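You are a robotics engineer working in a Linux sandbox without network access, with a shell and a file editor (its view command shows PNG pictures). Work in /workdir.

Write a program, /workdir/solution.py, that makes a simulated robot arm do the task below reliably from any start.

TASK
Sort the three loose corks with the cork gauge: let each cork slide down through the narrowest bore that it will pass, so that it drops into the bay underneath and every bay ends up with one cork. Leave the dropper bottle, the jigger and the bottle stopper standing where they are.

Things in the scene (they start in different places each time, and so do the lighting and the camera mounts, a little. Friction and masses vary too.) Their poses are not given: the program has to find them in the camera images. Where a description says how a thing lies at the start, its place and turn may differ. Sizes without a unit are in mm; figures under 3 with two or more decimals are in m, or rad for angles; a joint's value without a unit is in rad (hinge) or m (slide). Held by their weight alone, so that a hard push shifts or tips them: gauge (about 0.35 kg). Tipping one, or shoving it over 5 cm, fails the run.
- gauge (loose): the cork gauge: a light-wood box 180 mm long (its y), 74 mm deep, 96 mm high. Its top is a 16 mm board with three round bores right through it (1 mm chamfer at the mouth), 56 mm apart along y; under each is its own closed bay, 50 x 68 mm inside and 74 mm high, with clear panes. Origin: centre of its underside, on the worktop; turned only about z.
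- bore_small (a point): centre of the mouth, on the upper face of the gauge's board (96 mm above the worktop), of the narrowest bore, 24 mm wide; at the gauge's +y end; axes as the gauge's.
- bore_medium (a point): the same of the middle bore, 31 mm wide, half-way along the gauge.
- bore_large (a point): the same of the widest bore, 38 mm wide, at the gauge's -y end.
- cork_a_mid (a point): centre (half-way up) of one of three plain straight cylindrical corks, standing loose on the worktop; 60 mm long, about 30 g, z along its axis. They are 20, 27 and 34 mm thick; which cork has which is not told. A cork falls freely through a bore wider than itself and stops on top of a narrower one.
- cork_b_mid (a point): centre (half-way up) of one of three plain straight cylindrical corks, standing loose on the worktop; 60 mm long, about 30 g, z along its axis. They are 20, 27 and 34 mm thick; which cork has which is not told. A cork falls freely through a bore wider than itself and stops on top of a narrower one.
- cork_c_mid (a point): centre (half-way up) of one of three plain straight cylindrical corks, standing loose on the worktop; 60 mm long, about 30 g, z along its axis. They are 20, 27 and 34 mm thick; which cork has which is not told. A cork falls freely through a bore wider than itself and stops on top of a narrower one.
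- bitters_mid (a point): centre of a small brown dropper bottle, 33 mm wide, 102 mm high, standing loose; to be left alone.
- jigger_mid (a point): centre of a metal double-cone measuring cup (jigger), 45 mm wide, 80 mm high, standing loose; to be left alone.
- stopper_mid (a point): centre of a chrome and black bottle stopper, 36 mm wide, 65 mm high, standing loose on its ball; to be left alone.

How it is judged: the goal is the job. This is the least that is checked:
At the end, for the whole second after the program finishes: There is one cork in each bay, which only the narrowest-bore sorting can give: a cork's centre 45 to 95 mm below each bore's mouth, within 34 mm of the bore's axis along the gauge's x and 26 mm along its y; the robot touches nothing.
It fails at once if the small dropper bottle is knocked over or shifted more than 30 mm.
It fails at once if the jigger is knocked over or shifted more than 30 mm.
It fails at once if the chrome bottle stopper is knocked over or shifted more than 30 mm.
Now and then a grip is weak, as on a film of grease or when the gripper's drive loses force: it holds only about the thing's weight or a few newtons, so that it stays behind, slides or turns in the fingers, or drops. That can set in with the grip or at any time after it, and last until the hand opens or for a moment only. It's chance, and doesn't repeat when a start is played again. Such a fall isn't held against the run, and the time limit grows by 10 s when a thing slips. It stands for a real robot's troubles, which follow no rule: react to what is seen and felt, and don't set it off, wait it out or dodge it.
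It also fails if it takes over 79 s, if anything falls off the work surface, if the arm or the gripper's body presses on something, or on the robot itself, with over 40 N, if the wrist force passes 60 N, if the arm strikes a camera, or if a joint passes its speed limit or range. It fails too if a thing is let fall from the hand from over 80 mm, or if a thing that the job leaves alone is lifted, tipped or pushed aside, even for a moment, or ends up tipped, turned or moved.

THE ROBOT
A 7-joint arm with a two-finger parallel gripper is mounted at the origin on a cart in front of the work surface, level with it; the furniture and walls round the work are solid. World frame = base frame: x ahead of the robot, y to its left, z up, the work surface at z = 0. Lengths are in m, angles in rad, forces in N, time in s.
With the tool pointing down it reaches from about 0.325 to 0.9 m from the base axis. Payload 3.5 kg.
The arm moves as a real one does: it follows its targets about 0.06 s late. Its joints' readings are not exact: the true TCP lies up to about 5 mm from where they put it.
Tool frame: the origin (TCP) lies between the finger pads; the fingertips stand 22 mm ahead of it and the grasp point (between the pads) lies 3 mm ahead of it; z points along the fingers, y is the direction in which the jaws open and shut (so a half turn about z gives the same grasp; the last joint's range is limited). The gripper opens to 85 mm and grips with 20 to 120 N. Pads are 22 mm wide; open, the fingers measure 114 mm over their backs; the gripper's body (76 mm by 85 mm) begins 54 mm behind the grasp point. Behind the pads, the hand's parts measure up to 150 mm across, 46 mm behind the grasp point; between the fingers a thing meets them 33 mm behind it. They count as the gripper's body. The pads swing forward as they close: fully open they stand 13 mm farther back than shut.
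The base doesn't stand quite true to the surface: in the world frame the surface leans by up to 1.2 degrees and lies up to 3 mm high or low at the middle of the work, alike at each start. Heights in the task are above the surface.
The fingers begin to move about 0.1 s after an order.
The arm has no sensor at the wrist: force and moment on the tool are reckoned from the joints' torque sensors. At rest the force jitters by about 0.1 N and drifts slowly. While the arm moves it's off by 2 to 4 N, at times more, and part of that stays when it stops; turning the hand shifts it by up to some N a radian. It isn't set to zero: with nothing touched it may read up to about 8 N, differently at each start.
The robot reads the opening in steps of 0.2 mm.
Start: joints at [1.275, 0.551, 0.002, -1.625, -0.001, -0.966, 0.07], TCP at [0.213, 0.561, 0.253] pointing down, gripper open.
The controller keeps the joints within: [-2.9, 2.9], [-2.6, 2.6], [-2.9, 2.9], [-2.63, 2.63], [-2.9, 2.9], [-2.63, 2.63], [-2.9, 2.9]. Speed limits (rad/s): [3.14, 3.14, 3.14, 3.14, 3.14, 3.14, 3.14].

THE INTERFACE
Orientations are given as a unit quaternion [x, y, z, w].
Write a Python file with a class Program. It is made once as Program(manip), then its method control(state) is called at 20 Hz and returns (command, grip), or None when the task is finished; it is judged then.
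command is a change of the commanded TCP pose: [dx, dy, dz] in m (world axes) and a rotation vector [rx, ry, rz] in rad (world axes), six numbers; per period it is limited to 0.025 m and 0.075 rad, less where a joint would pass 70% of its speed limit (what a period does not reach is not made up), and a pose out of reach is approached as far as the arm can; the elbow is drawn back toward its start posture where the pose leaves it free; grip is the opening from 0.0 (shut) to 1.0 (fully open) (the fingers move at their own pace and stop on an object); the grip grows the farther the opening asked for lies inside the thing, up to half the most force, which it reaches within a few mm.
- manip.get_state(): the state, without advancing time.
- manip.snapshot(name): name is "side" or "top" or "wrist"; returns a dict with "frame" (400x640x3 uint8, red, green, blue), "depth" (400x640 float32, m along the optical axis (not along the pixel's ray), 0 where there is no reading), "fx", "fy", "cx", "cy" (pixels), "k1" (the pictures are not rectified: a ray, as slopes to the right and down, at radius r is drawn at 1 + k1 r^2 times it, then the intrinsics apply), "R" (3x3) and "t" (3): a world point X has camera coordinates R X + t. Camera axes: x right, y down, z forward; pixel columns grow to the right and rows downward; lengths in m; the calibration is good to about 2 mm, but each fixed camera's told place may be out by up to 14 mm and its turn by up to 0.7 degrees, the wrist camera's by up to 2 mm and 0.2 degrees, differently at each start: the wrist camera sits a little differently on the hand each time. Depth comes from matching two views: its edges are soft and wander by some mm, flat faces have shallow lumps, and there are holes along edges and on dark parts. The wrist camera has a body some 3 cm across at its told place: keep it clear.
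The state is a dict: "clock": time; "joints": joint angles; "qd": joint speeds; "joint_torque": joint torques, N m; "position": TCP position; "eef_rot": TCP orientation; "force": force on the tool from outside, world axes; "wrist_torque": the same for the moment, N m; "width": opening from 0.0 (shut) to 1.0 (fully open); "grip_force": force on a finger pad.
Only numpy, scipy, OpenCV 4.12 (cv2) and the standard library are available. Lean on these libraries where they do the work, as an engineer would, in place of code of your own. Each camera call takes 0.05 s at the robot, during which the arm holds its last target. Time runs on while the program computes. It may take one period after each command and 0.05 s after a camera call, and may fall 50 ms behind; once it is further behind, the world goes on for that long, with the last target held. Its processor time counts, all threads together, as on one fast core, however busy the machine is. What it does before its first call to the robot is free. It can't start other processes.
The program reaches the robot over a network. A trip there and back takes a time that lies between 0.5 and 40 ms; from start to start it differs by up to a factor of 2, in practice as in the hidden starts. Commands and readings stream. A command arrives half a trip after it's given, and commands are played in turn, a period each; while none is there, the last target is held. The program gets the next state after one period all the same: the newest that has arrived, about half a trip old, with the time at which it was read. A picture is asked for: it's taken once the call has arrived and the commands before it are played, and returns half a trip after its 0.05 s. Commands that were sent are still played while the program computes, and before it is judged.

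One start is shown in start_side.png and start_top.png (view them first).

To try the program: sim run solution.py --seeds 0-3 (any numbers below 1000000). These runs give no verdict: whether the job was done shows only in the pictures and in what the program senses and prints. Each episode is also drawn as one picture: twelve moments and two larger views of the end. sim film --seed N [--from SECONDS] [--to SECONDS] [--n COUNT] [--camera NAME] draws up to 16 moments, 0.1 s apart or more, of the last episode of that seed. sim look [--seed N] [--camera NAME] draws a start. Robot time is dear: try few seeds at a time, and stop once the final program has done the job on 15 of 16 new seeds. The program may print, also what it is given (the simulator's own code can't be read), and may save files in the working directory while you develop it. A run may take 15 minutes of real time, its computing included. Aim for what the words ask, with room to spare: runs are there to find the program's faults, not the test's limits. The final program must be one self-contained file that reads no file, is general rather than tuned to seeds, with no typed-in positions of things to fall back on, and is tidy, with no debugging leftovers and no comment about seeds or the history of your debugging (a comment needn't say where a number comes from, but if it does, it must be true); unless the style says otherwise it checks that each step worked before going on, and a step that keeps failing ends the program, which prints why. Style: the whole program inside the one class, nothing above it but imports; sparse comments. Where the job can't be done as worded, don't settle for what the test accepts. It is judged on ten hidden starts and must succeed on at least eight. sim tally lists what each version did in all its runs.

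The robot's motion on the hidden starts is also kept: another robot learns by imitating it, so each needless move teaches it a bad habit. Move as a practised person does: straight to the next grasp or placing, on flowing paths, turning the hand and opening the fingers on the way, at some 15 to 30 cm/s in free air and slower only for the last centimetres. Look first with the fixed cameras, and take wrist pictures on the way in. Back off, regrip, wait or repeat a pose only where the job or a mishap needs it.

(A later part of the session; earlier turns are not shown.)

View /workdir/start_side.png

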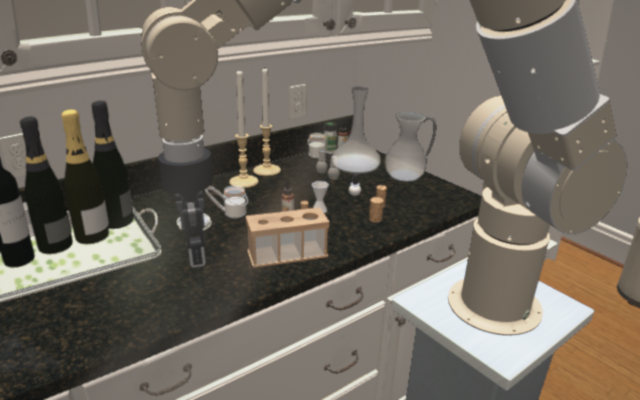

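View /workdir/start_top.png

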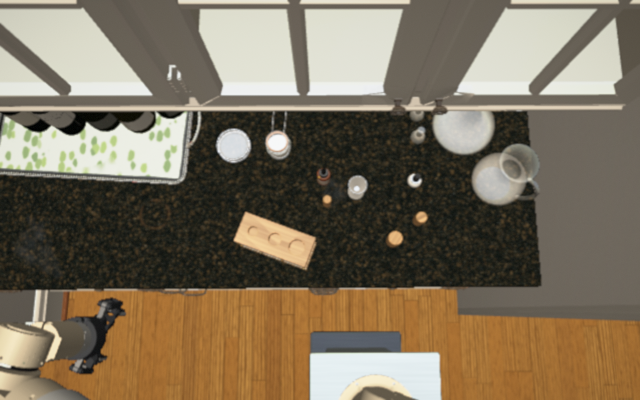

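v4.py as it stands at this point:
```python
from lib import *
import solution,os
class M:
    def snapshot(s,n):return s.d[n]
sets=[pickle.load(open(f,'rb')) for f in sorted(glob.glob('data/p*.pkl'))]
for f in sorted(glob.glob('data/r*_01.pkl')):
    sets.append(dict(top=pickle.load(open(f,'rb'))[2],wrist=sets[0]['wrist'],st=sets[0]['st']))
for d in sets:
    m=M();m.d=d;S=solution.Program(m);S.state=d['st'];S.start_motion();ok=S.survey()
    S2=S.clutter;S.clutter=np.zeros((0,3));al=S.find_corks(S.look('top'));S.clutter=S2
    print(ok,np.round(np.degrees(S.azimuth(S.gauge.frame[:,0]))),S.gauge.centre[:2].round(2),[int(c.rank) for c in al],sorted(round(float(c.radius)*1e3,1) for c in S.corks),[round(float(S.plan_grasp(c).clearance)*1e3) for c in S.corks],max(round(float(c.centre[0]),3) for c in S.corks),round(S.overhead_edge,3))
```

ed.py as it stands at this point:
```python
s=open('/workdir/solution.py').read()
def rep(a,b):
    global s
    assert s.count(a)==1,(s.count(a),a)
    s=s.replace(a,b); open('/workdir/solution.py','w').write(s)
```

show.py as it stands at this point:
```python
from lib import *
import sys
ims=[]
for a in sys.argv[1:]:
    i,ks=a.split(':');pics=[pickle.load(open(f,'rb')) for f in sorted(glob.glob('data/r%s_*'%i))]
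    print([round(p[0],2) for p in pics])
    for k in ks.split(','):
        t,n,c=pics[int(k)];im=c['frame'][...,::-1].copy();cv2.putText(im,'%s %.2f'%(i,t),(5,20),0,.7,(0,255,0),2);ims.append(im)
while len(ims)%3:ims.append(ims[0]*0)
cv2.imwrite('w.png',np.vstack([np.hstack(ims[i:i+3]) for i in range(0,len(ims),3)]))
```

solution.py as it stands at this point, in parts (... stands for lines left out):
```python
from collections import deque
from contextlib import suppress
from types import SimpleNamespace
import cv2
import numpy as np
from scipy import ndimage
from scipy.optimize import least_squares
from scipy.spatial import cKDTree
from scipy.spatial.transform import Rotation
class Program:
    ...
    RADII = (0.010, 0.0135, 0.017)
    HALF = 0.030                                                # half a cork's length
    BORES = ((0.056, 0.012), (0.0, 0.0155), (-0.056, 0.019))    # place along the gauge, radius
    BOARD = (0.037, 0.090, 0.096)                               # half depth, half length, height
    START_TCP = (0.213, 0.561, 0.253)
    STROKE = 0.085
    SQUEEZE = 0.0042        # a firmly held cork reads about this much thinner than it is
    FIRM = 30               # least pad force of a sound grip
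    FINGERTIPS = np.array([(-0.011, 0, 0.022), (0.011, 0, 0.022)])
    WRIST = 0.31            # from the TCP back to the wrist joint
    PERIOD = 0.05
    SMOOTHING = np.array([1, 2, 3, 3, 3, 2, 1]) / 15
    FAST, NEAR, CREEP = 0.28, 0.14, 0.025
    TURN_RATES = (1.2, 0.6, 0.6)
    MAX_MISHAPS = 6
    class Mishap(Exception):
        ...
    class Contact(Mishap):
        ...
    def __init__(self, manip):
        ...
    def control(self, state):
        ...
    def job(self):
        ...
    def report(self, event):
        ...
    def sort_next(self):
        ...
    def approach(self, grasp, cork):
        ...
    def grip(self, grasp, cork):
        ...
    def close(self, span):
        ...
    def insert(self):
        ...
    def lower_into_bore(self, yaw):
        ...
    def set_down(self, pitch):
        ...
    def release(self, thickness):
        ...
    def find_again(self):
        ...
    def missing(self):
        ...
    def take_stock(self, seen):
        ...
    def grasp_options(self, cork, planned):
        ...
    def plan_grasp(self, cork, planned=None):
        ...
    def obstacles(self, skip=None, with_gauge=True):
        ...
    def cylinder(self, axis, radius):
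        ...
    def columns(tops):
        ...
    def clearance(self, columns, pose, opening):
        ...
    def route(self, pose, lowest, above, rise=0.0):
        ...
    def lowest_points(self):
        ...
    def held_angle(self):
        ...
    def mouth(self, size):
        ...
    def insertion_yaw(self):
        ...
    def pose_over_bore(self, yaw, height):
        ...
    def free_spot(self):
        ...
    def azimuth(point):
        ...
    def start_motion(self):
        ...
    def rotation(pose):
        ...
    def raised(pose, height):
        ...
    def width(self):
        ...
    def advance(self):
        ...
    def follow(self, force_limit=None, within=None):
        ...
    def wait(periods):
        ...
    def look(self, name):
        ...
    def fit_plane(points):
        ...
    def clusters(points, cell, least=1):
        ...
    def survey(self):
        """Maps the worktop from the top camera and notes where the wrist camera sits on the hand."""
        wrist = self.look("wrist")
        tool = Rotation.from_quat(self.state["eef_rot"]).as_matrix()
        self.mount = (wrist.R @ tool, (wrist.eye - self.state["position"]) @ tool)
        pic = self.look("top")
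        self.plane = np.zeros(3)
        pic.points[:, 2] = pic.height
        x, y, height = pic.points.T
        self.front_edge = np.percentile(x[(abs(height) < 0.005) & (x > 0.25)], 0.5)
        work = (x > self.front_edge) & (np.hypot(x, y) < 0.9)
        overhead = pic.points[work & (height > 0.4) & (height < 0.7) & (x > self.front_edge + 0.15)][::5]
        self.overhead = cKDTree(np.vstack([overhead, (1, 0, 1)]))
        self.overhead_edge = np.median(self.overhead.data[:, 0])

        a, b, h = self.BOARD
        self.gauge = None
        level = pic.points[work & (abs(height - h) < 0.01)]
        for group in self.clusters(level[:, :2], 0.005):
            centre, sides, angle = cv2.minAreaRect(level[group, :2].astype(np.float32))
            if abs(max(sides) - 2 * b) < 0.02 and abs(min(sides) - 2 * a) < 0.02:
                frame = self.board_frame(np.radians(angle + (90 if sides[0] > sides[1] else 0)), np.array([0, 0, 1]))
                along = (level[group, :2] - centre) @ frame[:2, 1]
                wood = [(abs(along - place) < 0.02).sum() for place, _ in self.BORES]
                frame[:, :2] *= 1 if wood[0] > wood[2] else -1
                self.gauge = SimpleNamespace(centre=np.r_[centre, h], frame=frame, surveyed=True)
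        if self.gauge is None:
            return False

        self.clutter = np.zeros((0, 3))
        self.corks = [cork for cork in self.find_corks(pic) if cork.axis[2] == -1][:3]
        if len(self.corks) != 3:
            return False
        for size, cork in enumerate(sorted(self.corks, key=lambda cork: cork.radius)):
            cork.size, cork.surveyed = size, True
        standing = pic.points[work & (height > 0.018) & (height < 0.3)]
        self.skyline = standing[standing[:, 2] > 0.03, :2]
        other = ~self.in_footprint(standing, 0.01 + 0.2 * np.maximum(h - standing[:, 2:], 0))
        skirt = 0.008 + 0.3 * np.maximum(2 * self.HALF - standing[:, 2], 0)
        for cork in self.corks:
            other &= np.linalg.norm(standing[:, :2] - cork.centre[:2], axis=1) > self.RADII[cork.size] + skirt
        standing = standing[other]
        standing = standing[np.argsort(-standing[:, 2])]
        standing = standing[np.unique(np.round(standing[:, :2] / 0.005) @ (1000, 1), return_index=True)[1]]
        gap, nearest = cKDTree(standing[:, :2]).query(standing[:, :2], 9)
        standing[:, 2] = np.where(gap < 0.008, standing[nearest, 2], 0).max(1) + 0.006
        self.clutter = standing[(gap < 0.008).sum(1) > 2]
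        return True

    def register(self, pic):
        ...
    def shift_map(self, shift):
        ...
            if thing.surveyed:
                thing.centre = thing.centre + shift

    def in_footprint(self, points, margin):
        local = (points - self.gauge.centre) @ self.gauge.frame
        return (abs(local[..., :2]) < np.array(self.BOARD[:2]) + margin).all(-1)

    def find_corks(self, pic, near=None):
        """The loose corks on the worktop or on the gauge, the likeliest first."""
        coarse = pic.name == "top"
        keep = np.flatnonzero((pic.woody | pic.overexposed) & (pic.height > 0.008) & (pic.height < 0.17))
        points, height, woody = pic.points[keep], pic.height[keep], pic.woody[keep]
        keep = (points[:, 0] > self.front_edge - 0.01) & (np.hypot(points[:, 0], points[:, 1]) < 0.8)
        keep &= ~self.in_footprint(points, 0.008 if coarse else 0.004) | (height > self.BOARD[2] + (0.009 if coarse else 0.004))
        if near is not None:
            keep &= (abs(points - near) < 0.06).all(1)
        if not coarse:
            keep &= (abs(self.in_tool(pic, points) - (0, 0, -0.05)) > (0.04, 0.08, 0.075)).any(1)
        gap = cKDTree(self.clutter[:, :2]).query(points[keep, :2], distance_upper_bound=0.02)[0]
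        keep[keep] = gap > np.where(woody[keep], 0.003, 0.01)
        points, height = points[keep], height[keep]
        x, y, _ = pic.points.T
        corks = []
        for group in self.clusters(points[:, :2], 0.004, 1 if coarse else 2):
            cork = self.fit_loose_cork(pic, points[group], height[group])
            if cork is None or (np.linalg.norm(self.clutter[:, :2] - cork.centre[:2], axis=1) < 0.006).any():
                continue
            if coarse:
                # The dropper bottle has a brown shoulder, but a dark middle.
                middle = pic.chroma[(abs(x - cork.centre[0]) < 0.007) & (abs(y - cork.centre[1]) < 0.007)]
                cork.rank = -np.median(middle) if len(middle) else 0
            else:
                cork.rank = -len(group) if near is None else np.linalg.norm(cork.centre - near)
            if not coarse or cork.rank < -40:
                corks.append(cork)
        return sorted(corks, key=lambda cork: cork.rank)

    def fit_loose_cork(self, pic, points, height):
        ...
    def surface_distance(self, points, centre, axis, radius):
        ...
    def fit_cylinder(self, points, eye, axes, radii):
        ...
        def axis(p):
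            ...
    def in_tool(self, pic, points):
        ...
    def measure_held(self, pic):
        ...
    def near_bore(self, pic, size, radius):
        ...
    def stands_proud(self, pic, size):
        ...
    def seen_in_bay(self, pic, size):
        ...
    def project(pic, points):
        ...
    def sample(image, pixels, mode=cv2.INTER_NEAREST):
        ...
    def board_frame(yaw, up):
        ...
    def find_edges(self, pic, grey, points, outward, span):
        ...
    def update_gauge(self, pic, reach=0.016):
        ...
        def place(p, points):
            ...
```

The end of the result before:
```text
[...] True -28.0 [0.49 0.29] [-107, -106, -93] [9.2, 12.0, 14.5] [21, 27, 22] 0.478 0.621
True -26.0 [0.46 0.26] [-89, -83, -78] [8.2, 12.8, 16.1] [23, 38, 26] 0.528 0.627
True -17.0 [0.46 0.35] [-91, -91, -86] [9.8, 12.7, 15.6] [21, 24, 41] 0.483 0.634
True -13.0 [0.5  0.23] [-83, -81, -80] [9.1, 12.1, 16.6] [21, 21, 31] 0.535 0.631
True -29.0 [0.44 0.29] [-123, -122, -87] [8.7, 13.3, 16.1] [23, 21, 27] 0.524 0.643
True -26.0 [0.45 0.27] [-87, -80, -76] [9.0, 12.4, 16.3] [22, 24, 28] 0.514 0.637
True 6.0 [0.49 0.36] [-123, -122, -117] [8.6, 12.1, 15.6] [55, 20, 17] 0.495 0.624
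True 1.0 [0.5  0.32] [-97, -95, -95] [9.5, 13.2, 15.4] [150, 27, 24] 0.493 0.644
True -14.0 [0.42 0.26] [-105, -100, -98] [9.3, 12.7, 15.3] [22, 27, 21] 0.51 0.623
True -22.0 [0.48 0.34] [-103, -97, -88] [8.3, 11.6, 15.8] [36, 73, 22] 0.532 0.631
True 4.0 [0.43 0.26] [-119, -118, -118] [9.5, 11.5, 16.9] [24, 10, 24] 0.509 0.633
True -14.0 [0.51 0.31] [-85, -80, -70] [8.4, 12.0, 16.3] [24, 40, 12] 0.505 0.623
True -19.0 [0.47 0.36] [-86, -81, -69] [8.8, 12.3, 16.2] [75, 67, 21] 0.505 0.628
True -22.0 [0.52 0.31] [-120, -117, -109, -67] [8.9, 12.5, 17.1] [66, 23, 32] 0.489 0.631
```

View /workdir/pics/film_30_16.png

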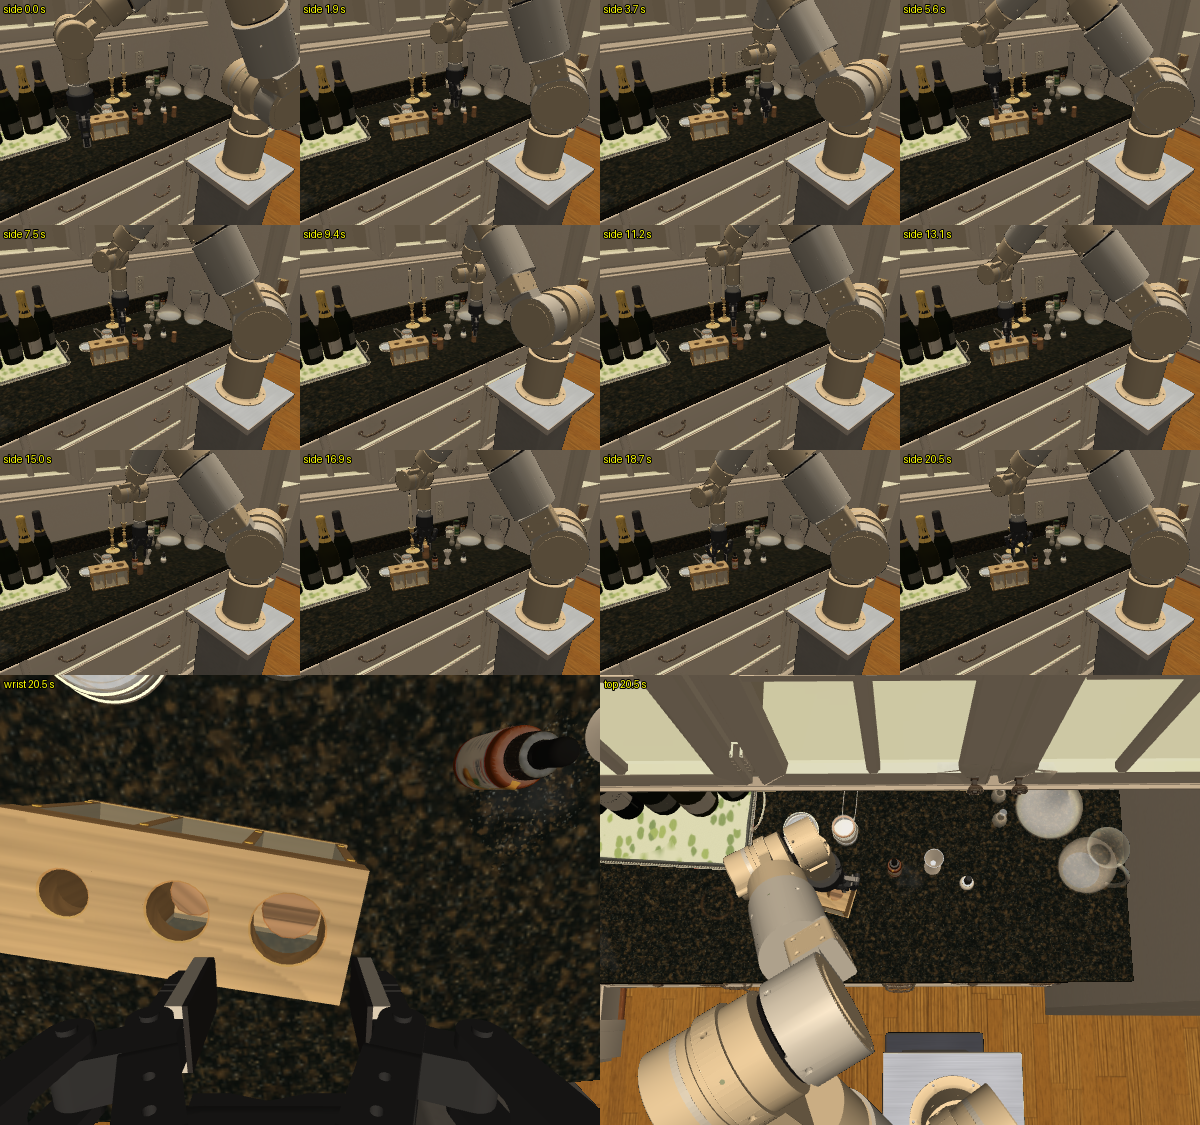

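```bash
cd /workdir; cat >> v4.py <<'E'
    if len(al)>3: print('    ',[(c.centre.round(3),c.axis.round(1)) for c in al if c.axis[2]!=-1],S.gauge.centre)
O=S.overhead.data
for y in np.arange(-.3,.6,.05):
    k=O[(abs(O[:,1]-y)<.025)&(O[:,2]<.62)]
    if len(k):print(round(y,2),k[k[:,0].argsort()[0]],np.percentile(k[:,0],20).round(3))
E
python3 v4.py | grep -v ^True
```

```text
     [(array([0.516, 0.457, 0.025]), array([-0.4,  0.9,  0.1]))] [0.4959 0.3557 0.096 ]
     [(array([0.576, 0.47 , 0.046]), array([ 0.9, -0.4, -0.1]))] [0.5446 0.3738 0.096 ]
     [(array([0.587, 0.349, 0.025]), array([-0.,  1.,  0.]))] [0.5196 0.3135 0.096 ]
-0.3 [ 0.6151 -0.2763  0.4838] 0.621
-0.25 [ 0.6142 -0.2735  0.4812] 0.62
-0.2 [ 0.6147 -0.1846  0.4809] 0.623
-0.15 [ 0.6128 -0.1252  0.4947] 0.617
-0.1 [ 0.5923 -0.0832  0.5026] 0.615
-0.05 [ 0.5922 -0.0742  0.5034] 0.617
-0.0 [ 0.5903 -0.0073  0.5032] 0.616
0.05 [0.6152 0.0308 0.4841] 0.627
0.1 [0.6175 0.0773 0.4763] 0.628
0.15 [0.6165 0.1668 0.4849] 0.619
0.2 [0.6156 0.1955 0.4842] 0.625
0.25 [0.6156 0.2746 0.4892] 0.627
0.3 [0.6141 0.2943 0.4796] 0.62
0.35 [0.6127 0.3561 0.5698] 0.618
0.4 [0.6142 0.3879 0.51  ] 0.616
0.45 [0.6159 0.4538 0.4804] 0.618
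0.5 [0.616  0.4883 0.4824] 0.623
0.55 [0.6164 0.549  0.4953] 0.621
```

```bash
cd /workdir; python3 - <<'E'
from ed import rep
rep("""        keep &= ~self.in_footprint(points, 0.008 if coarse else 0.004) | (height > self.BOARD[2] + (0.009 if coarse else 0.004))
""","""        beside = ~self.in_footprint(points, self.blur(height) if coarse else 0.004)
        keep &= beside | (height > self.BOARD[2] + (0.009 if coarse else 0.004))
""")
rep("other = ~self.in_footprint(standing, 0.01 + 0.2 * np.maximum(h - standing[:, 2:], 0))","other = ~self.in_footprint(standing, self.blur(standing[:, 2]))")
rep("""    def find_corks(""",'''    def blur(self, height):
        """How far the top camera smears the gauge's outline at these heights."""
        return 0.01 + 0.2 * np.maximum(self.BOARD[2] - height[:, None], 0)

    def find_corks(''')
E
cat > inj2.py <<'E'

Logged=Program
class Program(Logged):
    def __init__(s,m):
        super().__init__(m); s.rng=np.random.default_rng(int(s.id)); s.mode=s.rng.choice(MODES); s.n=s.rng.integers(3); s.calls=0
    def grip(s,g,c):
        s.calls+=1
        if s.mode=='turn' and s.calls==s.n+1:
            a=s.rng.choice([-1,1])*s.rng.uniform(.2,.5); s.p('INJECT turn',a); g.pose[4]=a
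            s.path=[(s.raised(g.pose,.05),.1)]
            yield from s.follow()
            yield from super().grip(g,c)
            s.held.axis=np.array([0,0,1.]); s.held.centre=np.array([0,0,.026]); return
        yield from super().grip(g,c)
    def insert(s):
        if s.mode=='topple' and s.calls==s.n+1:
            r=s.rng; side=r.choice([-1,-1,1,0])
            off=np.array([side*r.uniform(.075,.09),r.uniform(-.06,.06),0]) if side else np.array([r.uniform(-.03,.03),-.135,0])
            p=s.gauge.centre+s.gauge.frame@off; p[0]=np.clip(p[0],.35,.56)
            pose=np.r_[p[:2],.105,s.azimuth(s.gauge.frame[:,1]),r.choice([-1,1])*.5,0]
            s.p('INJECT topple',side,pose)
            s.route(pose,s.lowest_points(),0,.03); s.path.append((pose,.1)) if side<0 else s.path.append((s.raised(pose,.015),.1))
            yield from s.follow(within=.004)
            yield from s.release(.04)
            yield from s.wait(3)
            raise s.Mishap('injected')
        yield from super().insert()
E
(cat solution.py tail.py inj2.py; echo "MODES=['topple','topple','topple','turn']") > dev.py; sim run dev.py --seeds 17-24 > o.txt; grep -v 'proud False\|gauge True\|lowered True\|drawn\|shift\|printed' o.txt
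```

```text
seed 17: ran (22.72 s)
  peaks (forces smoothed over 0.04 s; joint_speed as a share of its limit): {'wrist_N': 5.89, 'joint_speed': 0.23}
    id 487047
      [2.48] grasp [0.489 0.08  0.057 1.208 0.    0.   ] clear 0.027 size 1 direct True span 0.027
      [4.78] held True [-1.2 -1.5 26.7] 0.3
      [8.05] INJECT turn 0.28659544213798527
      [8.62] grasp [ 0.459 -0.078  0.056  0.946  0.287  0.   ] clear 0.022 size 2 direct True span 0.034
      [11.17] held True [ 7.7 -1.8 26.6] 16.9
      [12.68] held True [ 7.8 -1.7 26.6] 16.8
      [16.12] grasp [ 0.529 -0.066  0.056  0.443  0.     0.   ] clear 0.02 size 0 direct True span 0.02
      [19.23] held True [-0.9 -1.5 25.9] 0.3
    All three corks went down their bores.
seed 18: stopped at 26.40 s: the arm or the gripper's body pressed on something with over 40 N (arm forearm on stub_wall_c1) (26.4 s, 0.05 s of it while the program computed)
  peaks (forces smoothed over 0.04 s; joint_speed as a share of its limit): {'wrist_N': 6.85, 'joint_speed': 0.45}
    id 961165
      [2.34] grasp [0.449 0.131 0.058 1.208 0.    0.   ] clear 0.02 size 1 direct True span 0.027
      [3.61] weak 13.5 24.4
      [3.76] not weak 58.8 23.0
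      [4.71] held True [-1.1 -0.8 31.9] 0.5
      [7.83] grasp [0.487 0.018 0.057 1.208 0.    0.   ] clear 0.026 size 0 direct True span 0.02
      [10.60] held True [-1.2 -1.  26.7] 0.5
      [14.12] grasp [ 0.449 -0.06   0.057  1.208  0.     0.   ] clear 0.034 size 2 direct True span 0.034
      [15.19] INJECT topple 1 [0.5051 0.2338 0.105  1.1191 0.5    0.    ]
      [15.39] weak 10.5 31.7
      [15.59] not weak 59.3 30.3
    17.7 s: injected
      [18.99] corks wrist None [(array([0.5143, 0.2518, 0.0195]), array([-0.45, -0.89, -0.01]), 2)]
      [20.61] corks wrist [0.5143 0.2518 0.0195] [(array([0.5147, 0.2525, 0.0189]), array([-0.44, -0.9 , -0.01]), 2)]
      [20.61] grasp [ 0.515  0.253  0.029 -0.454  0.     0.   ] clear 0.008 size 2 direct False span 0.06
seed 19: ran (23.48 s)
  peaks (forces smoothed over 0.04 s; joint_speed as a share of its limit): {'wrist_N': 6.13, 'joint_speed': 0.27}
    id 102997
      [1.47] gauge False [0. 0. 0.]
      [2.33] grasp [0.494 0.148 0.057 1.208 0.    0.   ] clear 0.02 size 2 direct True span 0.034
      [4.50] held True [-1.3 -2.4 26.8] 0.5
      [7.53] grasp [0.459 0.016 0.056 1.208 0.    0.   ] clear 0.053 size 0 direct True span 0.02
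      [10.34] held True [-1.5 -2.2 26.4] 0.8
      [14.32] INJECT turn 0.44645847613236184
      [15.13] grasp [ 0.459 -0.141  0.055  1.208  0.446  0.   ] clear 0.108 size 1 direct True span 0.027
      [18.43] held True [12.7 -2.3 24.6] 26.1
      [20.04] held True [12.8 -2.1 24.5] 26.3
    All three corks went down their bores.
seed 20: ran (33.21 s)
  peaks (forces smoothed over 0.04 s; joint_speed as a share of its limit): {'wrist_N': 6.31, 'joint_speed': 0.58}
    id 991543
      [1.82] gauge False [0. 0. 0.]
      [2.58] grasp [0.437 0.033 0.057 1.208 0.    0.   ] clear 0.023 size 2 direct True span 0.034
      [3.65] INJECT topple 0 [0.4039 0.2123 0.105  1.4131 0.5    0.    ]
      [3.80] weak 19.4 31.3
      [3.95] not weak 59.4 30.0
    6.2 s: injected
      [7.40] corks wrist None [(array([0.4067, 0.2269, 0.019 ]), array([-0.16, -0.99, -0.01]), 2), (array([0.4221, 0.0957, 0.0312]), array([ 0.,  0., -1.]), 0)]
      [8.22] grasp [0.422 0.093 0.057 1.413 0.    0.   ] clear 0.088 size 0 direct True span 0.02
      [10.88] held True [-1.5 -1.2 26.2] 0.4
      [14.80] grasp [ 0.466 -0.13   0.056  1.151  0.     0.   ] clear 0.027 size 1 direct True span 0.027
      [18.02] held True [-1.  -1.3 26.5] -0.1
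      [20.70] corks wrist [0.4067 0.2269 0.019 ] [(array([0.4079, 0.2256, 0.0194]), array([-0.15, -0.99,  0.  ]), 2)]
      [20.70] grasp [ 0.407  0.222  0.03   1.418 -0.4    0.   ] clear 0.016 size 2 direct False span 0.034
      [25.42] corks wrist [0.4112 0.13   0.0201] [(array([0.4101, 0.1271, 0.017 ]), array([-0.31,  0.95,  0.01]), 2)]
      [25.42] grasp [ 0.417  0.105  0.027  1.883 -0.783  0.   ] clear 0.07 size 2 direct True span 0.034
      [29.77] held True [10.7 -1.2 24.3] 45.6
    All three corks went down their bores.
seed 21: ran (36.67 s)
  peaks (forces smoothed over 0.04 s; joint_speed as a share of its limit): {'wrist_N': 6.2, 'joint_speed': 0.48}
    id 288154
      [2.28] grasp [0.444 0.129 0.058 1.208 0.    0.   ] clear 0.033 size 0 direct True span 0.02
      [5.00] held True [-1.1 -1.3 27. ] 0.9
      [8.43] grasp [0.456 0.06  0.057 1.208 0.    0.   ] clear 0.112 size 1 direct True span 0.027
      [9.49] INJECT topple -1 [0.4324 0.4164 0.105  1.1322 0.5    0.    ]
    12.4 s: injected
      [13.69] corks wrist None [(array([0.4382, 0.4331, 0.0174]), array([-0.4 , -0.92, -0.01]), 1)]
      [16.00] grasp [ 0.512 -0.127  0.056  1.132  0.     0.   ] clear 0.046 size 2 direct True span 0.034
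      [19.22] held True [-0.4 -1.2 26.9] 0.4
      [22.74] corks wrist [0.4382 0.4331 0.0174] [(array([0.4374, 0.4329, 0.0127]), array([0.39, 0.92, 0.01]), 2)]
      [22.74] grasp [ 0.433  0.435  0.031 -0.399 -0.5    0.   ] clear 0.031 size 1 direct False span 0.06
      [28.66] corks wrist [0.4283 0.16   0.0181] [(array([0.4248, 0.1571, 0.0118]), array([-0.33,  0.95,  0.02]), 2)]
      [28.66] grasp [ 0.432  0.135  0.029  1.902 -0.775  0.   ] clear 0.067 size 1 direct True span 0.027
      [33.17] held True [ 7.6 -1.1 26.3] 46.4
    All three corks went down their bores.
seed 22: stopped at 21.88 s: the arm or the gripper's body pressed on something with over 40 N (arm wrist1 on wall_cabinet_c11) (21.88 s)
  peaks (forces smoothed over 0.04 s; joint_speed as a share of its limit): {'wrist_N': 6.43, 'joint_speed': 0.41}
    id 652701
      [2.48] grasp [0.518 0.102 0.056 0.161 0.    0.   ] clear 0.021 size 1 direct True span 0.027
      [3.54] INJECT topple 1 [ 0.5577  0.2734  0.105   1.4966 -0.5     0.    ]
      [3.69] weak 24.4 24.1
      [3.84] not weak 58.8 22.8
    6.7 s: injected
      [8.04] corks wrist None [(array([0.5572, 0.2579, 0.014 ]), array([-0.04, -1.  , -0.02]), 1)]
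      [9.56] grasp [ 0.457 -0.052  0.055  1.497  0.     0.   ] clear 0.018 size 2 direct True span 0.034
      [10.82] weak 17.4 31.7
      [12.22] held True [-0.6 -1.3 26.5] 0.5
      [13.44] not weak 14.5 32.0
      [15.45] grasp [ 0.515 -0.099  0.055  1.235  0.     0.   ] clear 0.029 size 0 direct True span 0.02
      [18.61] held True [-1.5 -0.9 26.4] 0.6
seed 23: ran (35.07 s)
  peaks (forces smoothed over 0.04 s; joint_speed as a share of its limit): {'wrist_N': 8.4, 'joint_speed': 0.48}
    id 548065
      [2.12] gauge False [0. 0. 0.]
      [2.89] grasp [ 0.438 -0.066  0.058  1.208  0.     0.   ] clear 0.03 size 2 direct True span 0.034
      [5.61] held True [-1.  -1.1 27.1] 0.3
      [8.18] grasp [0.507 0.093 0.058 1.731 0.    0.   ] clear 0.022 size 1 direct True span 0.027
      [10.55] held True [-0.1 -0.8 27. ] 0.6
      [13.62] grasp [ 0.472 -0.018  0.058  1.731  0.     0.   ] clear 0.019 size 0 direct True span 0.02
      [14.69] INJECT topple -1 [0.413  0.2852 0.105  1.1447 0.5    0.    ]
    17.7 s: injected
      [18.94] corks wrist None [(array([0.4147, 0.3011, 0.0136]), array([-0.29, -0.96, -0.01]), 0)]
      [20.71] corks wrist [0.4147 0.3011 0.0136] [(array([0.413 , 0.3027, 0.0123]), array([0.28, 0.96, 0.01]), 0)]
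      [20.71] grasp [ 0.408  0.304  0.031 -0.283 -0.5    0.   ] clear 0.03 size 0 direct False span 0.06
      [26.32] corks wrist [0.4105 0.445  0.0177] [(array([0.4097, 0.447 , 0.0119]), array([ 0.74, -0.67, -0.01]), 0)]
      [26.32] grasp [ 0.393  0.462  0.029 -0.731 -0.779  0.   ] clear 0.124 size 0 direct True span 0.02
      [31.62] held True [ 4.3 -0.8 29.4] 43.8
    All three corks went down their bores.
seed 24: ran (42.69 s, 0.05 s of it while the program computed)
  peaks (forces smoothed over 0.04 s; joint_speed as a share of its limit): {'wrist_N': 6.59, 'joint_speed': 0.71}
    id 871618
      [2.84] grasp [ 0.45  -0.022  0.055  1.208  0.     0.   ] clear 0.034 size 1 direct True span 0.027
      [3.91] INJECT topple -1 [0.399  0.2285 0.105  1.4039 0.5    0.    ]
    6.5 s: injected
      [7.71] corks wrist None [(array([0.3993, 0.2459, 0.0105]), array([-0.17, -0.99, -0.02]), 2), (array([0.4233, 0.1441, 0.0301]), array([ 0.,  0., -1.]), 2), (array([0.572 , 0.1422, 0.0304]), array([ 0.39,  0.46, -0.8 ]), 1)]
      [9.43] grasp [ 0.443 -0.15   0.055  1.142  0.     0.   ] clear 0.131 size 0 direct True span 0.02
      [12.64] held True [-1.4 -2.8 26.3] 0.7
      [15.47] grasp [0.425 0.143 0.057 1.142 0.    0.   ] clear 0.014 size 2 direct True span 0.034
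      [17.69] held True [-1.3 -2.9 26.7] 0.5
      [21.12] corks wrist [0.3993 0.2459 0.0105] [(array([0.4032, 0.2467, 0.0108]), array([0.14, 0.99, 0.01]), 2)]
      [21.12] grasp [ 0.398  0.247  0.029 -0.138 -0.5    0.   ] clear 0.031 size 1 direct False span 0.06
      [26.64] corks wrist [0.4081 0.07   0.0156] [(array([0.4039, 0.0543, 0.014 ]), array([-0.3 ,  0.95, -0.  ]), 1)]
      [27.06] corks wrist [0.4039 0.0543 0.014 ] [(array([0.4068, 0.0441, 0.0141]), array([-0.31,  0.95, -0.  ]), 1)]
      [27.48] corks wrist [0.4068 0.0441 0.0141] [(array([0.4106, 0.0314, 0.0142]), array([-0.31,  0.95,  0.01]), 1)]
      [27.89] corks wrist [0.4106 0.0314 0.0142] [(array([0.4121, 0.0263, 0.0142]), array([-0.32,  0.95,  0.02]), 1)]
    27.9 s: the cork does not come to rest
      [29.76] gauge False [0. 0. 0.]
      [29.76] corks wrist None [(array([0.4118, 0.0268, 0.0128]), array([ 0.31, -0.95, -0.01]), 1)]
      [32.98] corks wrist [0.4121 0.0263 0.0142] [(array([0.4194, 0.0271, 0.0116]), array([ 0.32, -0.95, -0.01]), 1)]
      [32.98] grasp [ 0.412  0.049  0.025 -1.243 -0.78   0.   ] clear 0.017 size 1 direct True span 0.027
      [39.24] held True [ 7.1 -2.5 26.6] 44.6
    All three corks went down their bores.
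8 run
```

View /workdir/pics/film_38_18.png

View /workdir/pics/film_38_22.png

```bash
cd /workdir; python3 show.py 871618:4,11,12,13,14,15,16,17,18
```

View /workdir/w.png

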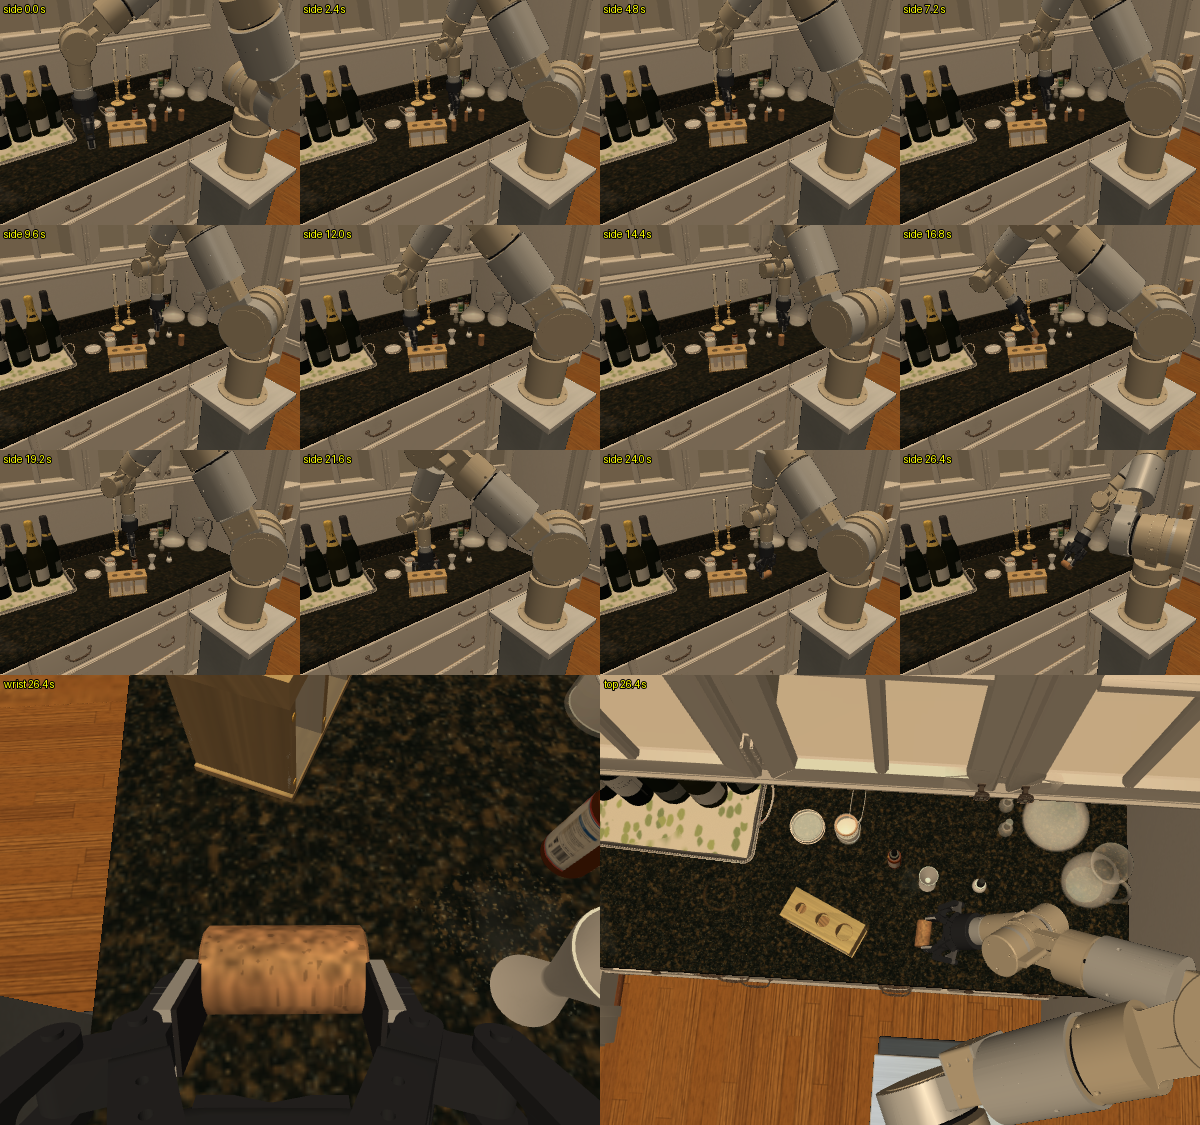

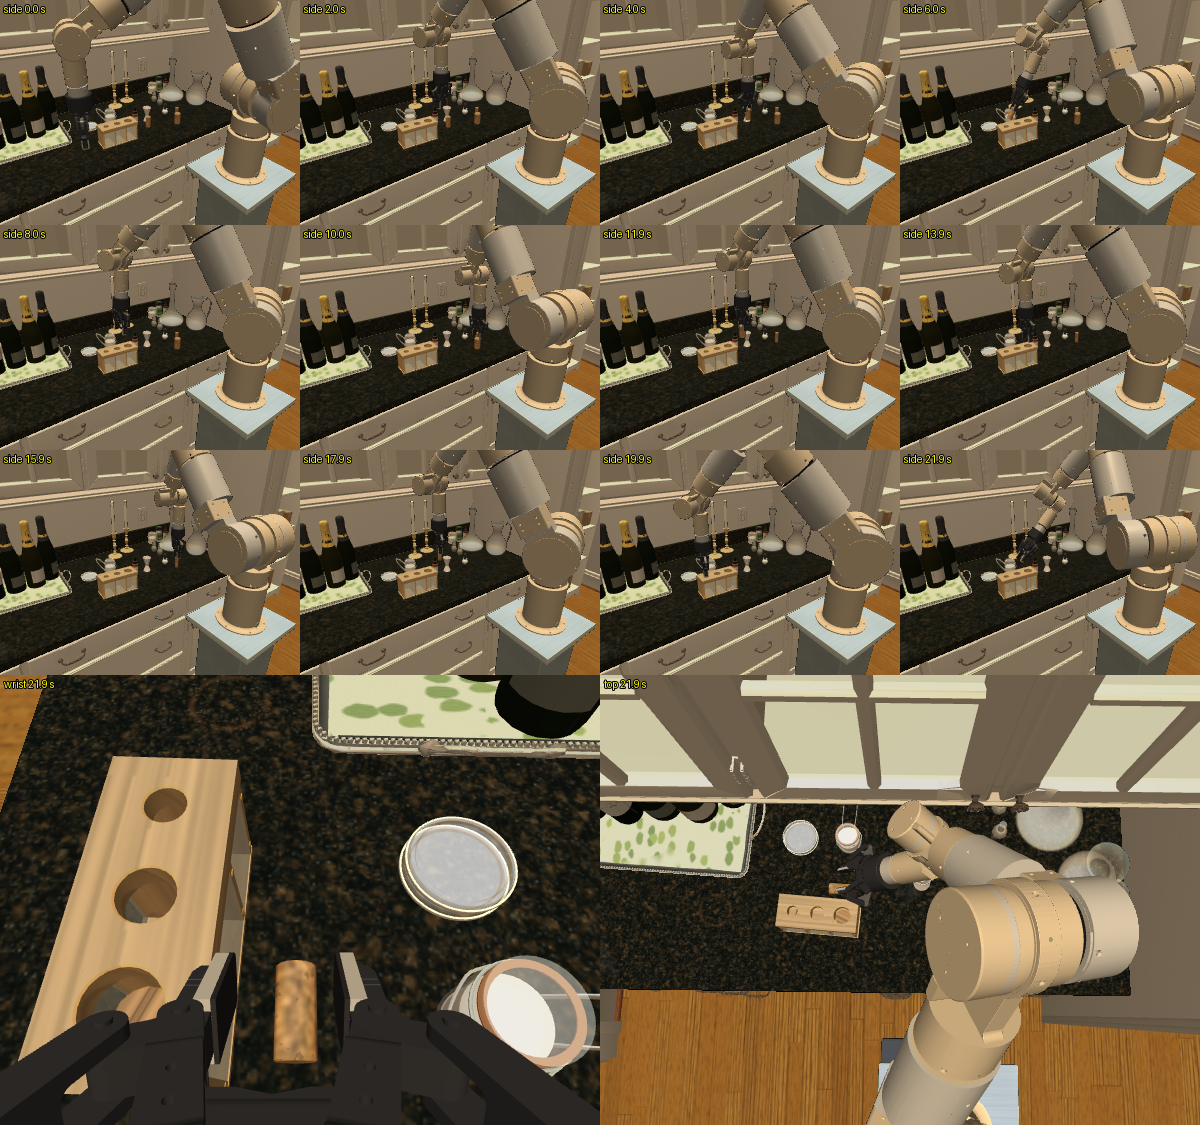

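```text
[0.0, 0.0, 1.98, 2.84, 7.71, 9.43, 12.64, 14.41, 15.47, 17.69, 19.46, 21.12, 26.64, 27.06, 27.48, 27.89, 29.76, 32.98, 39.24, 40.96]
```

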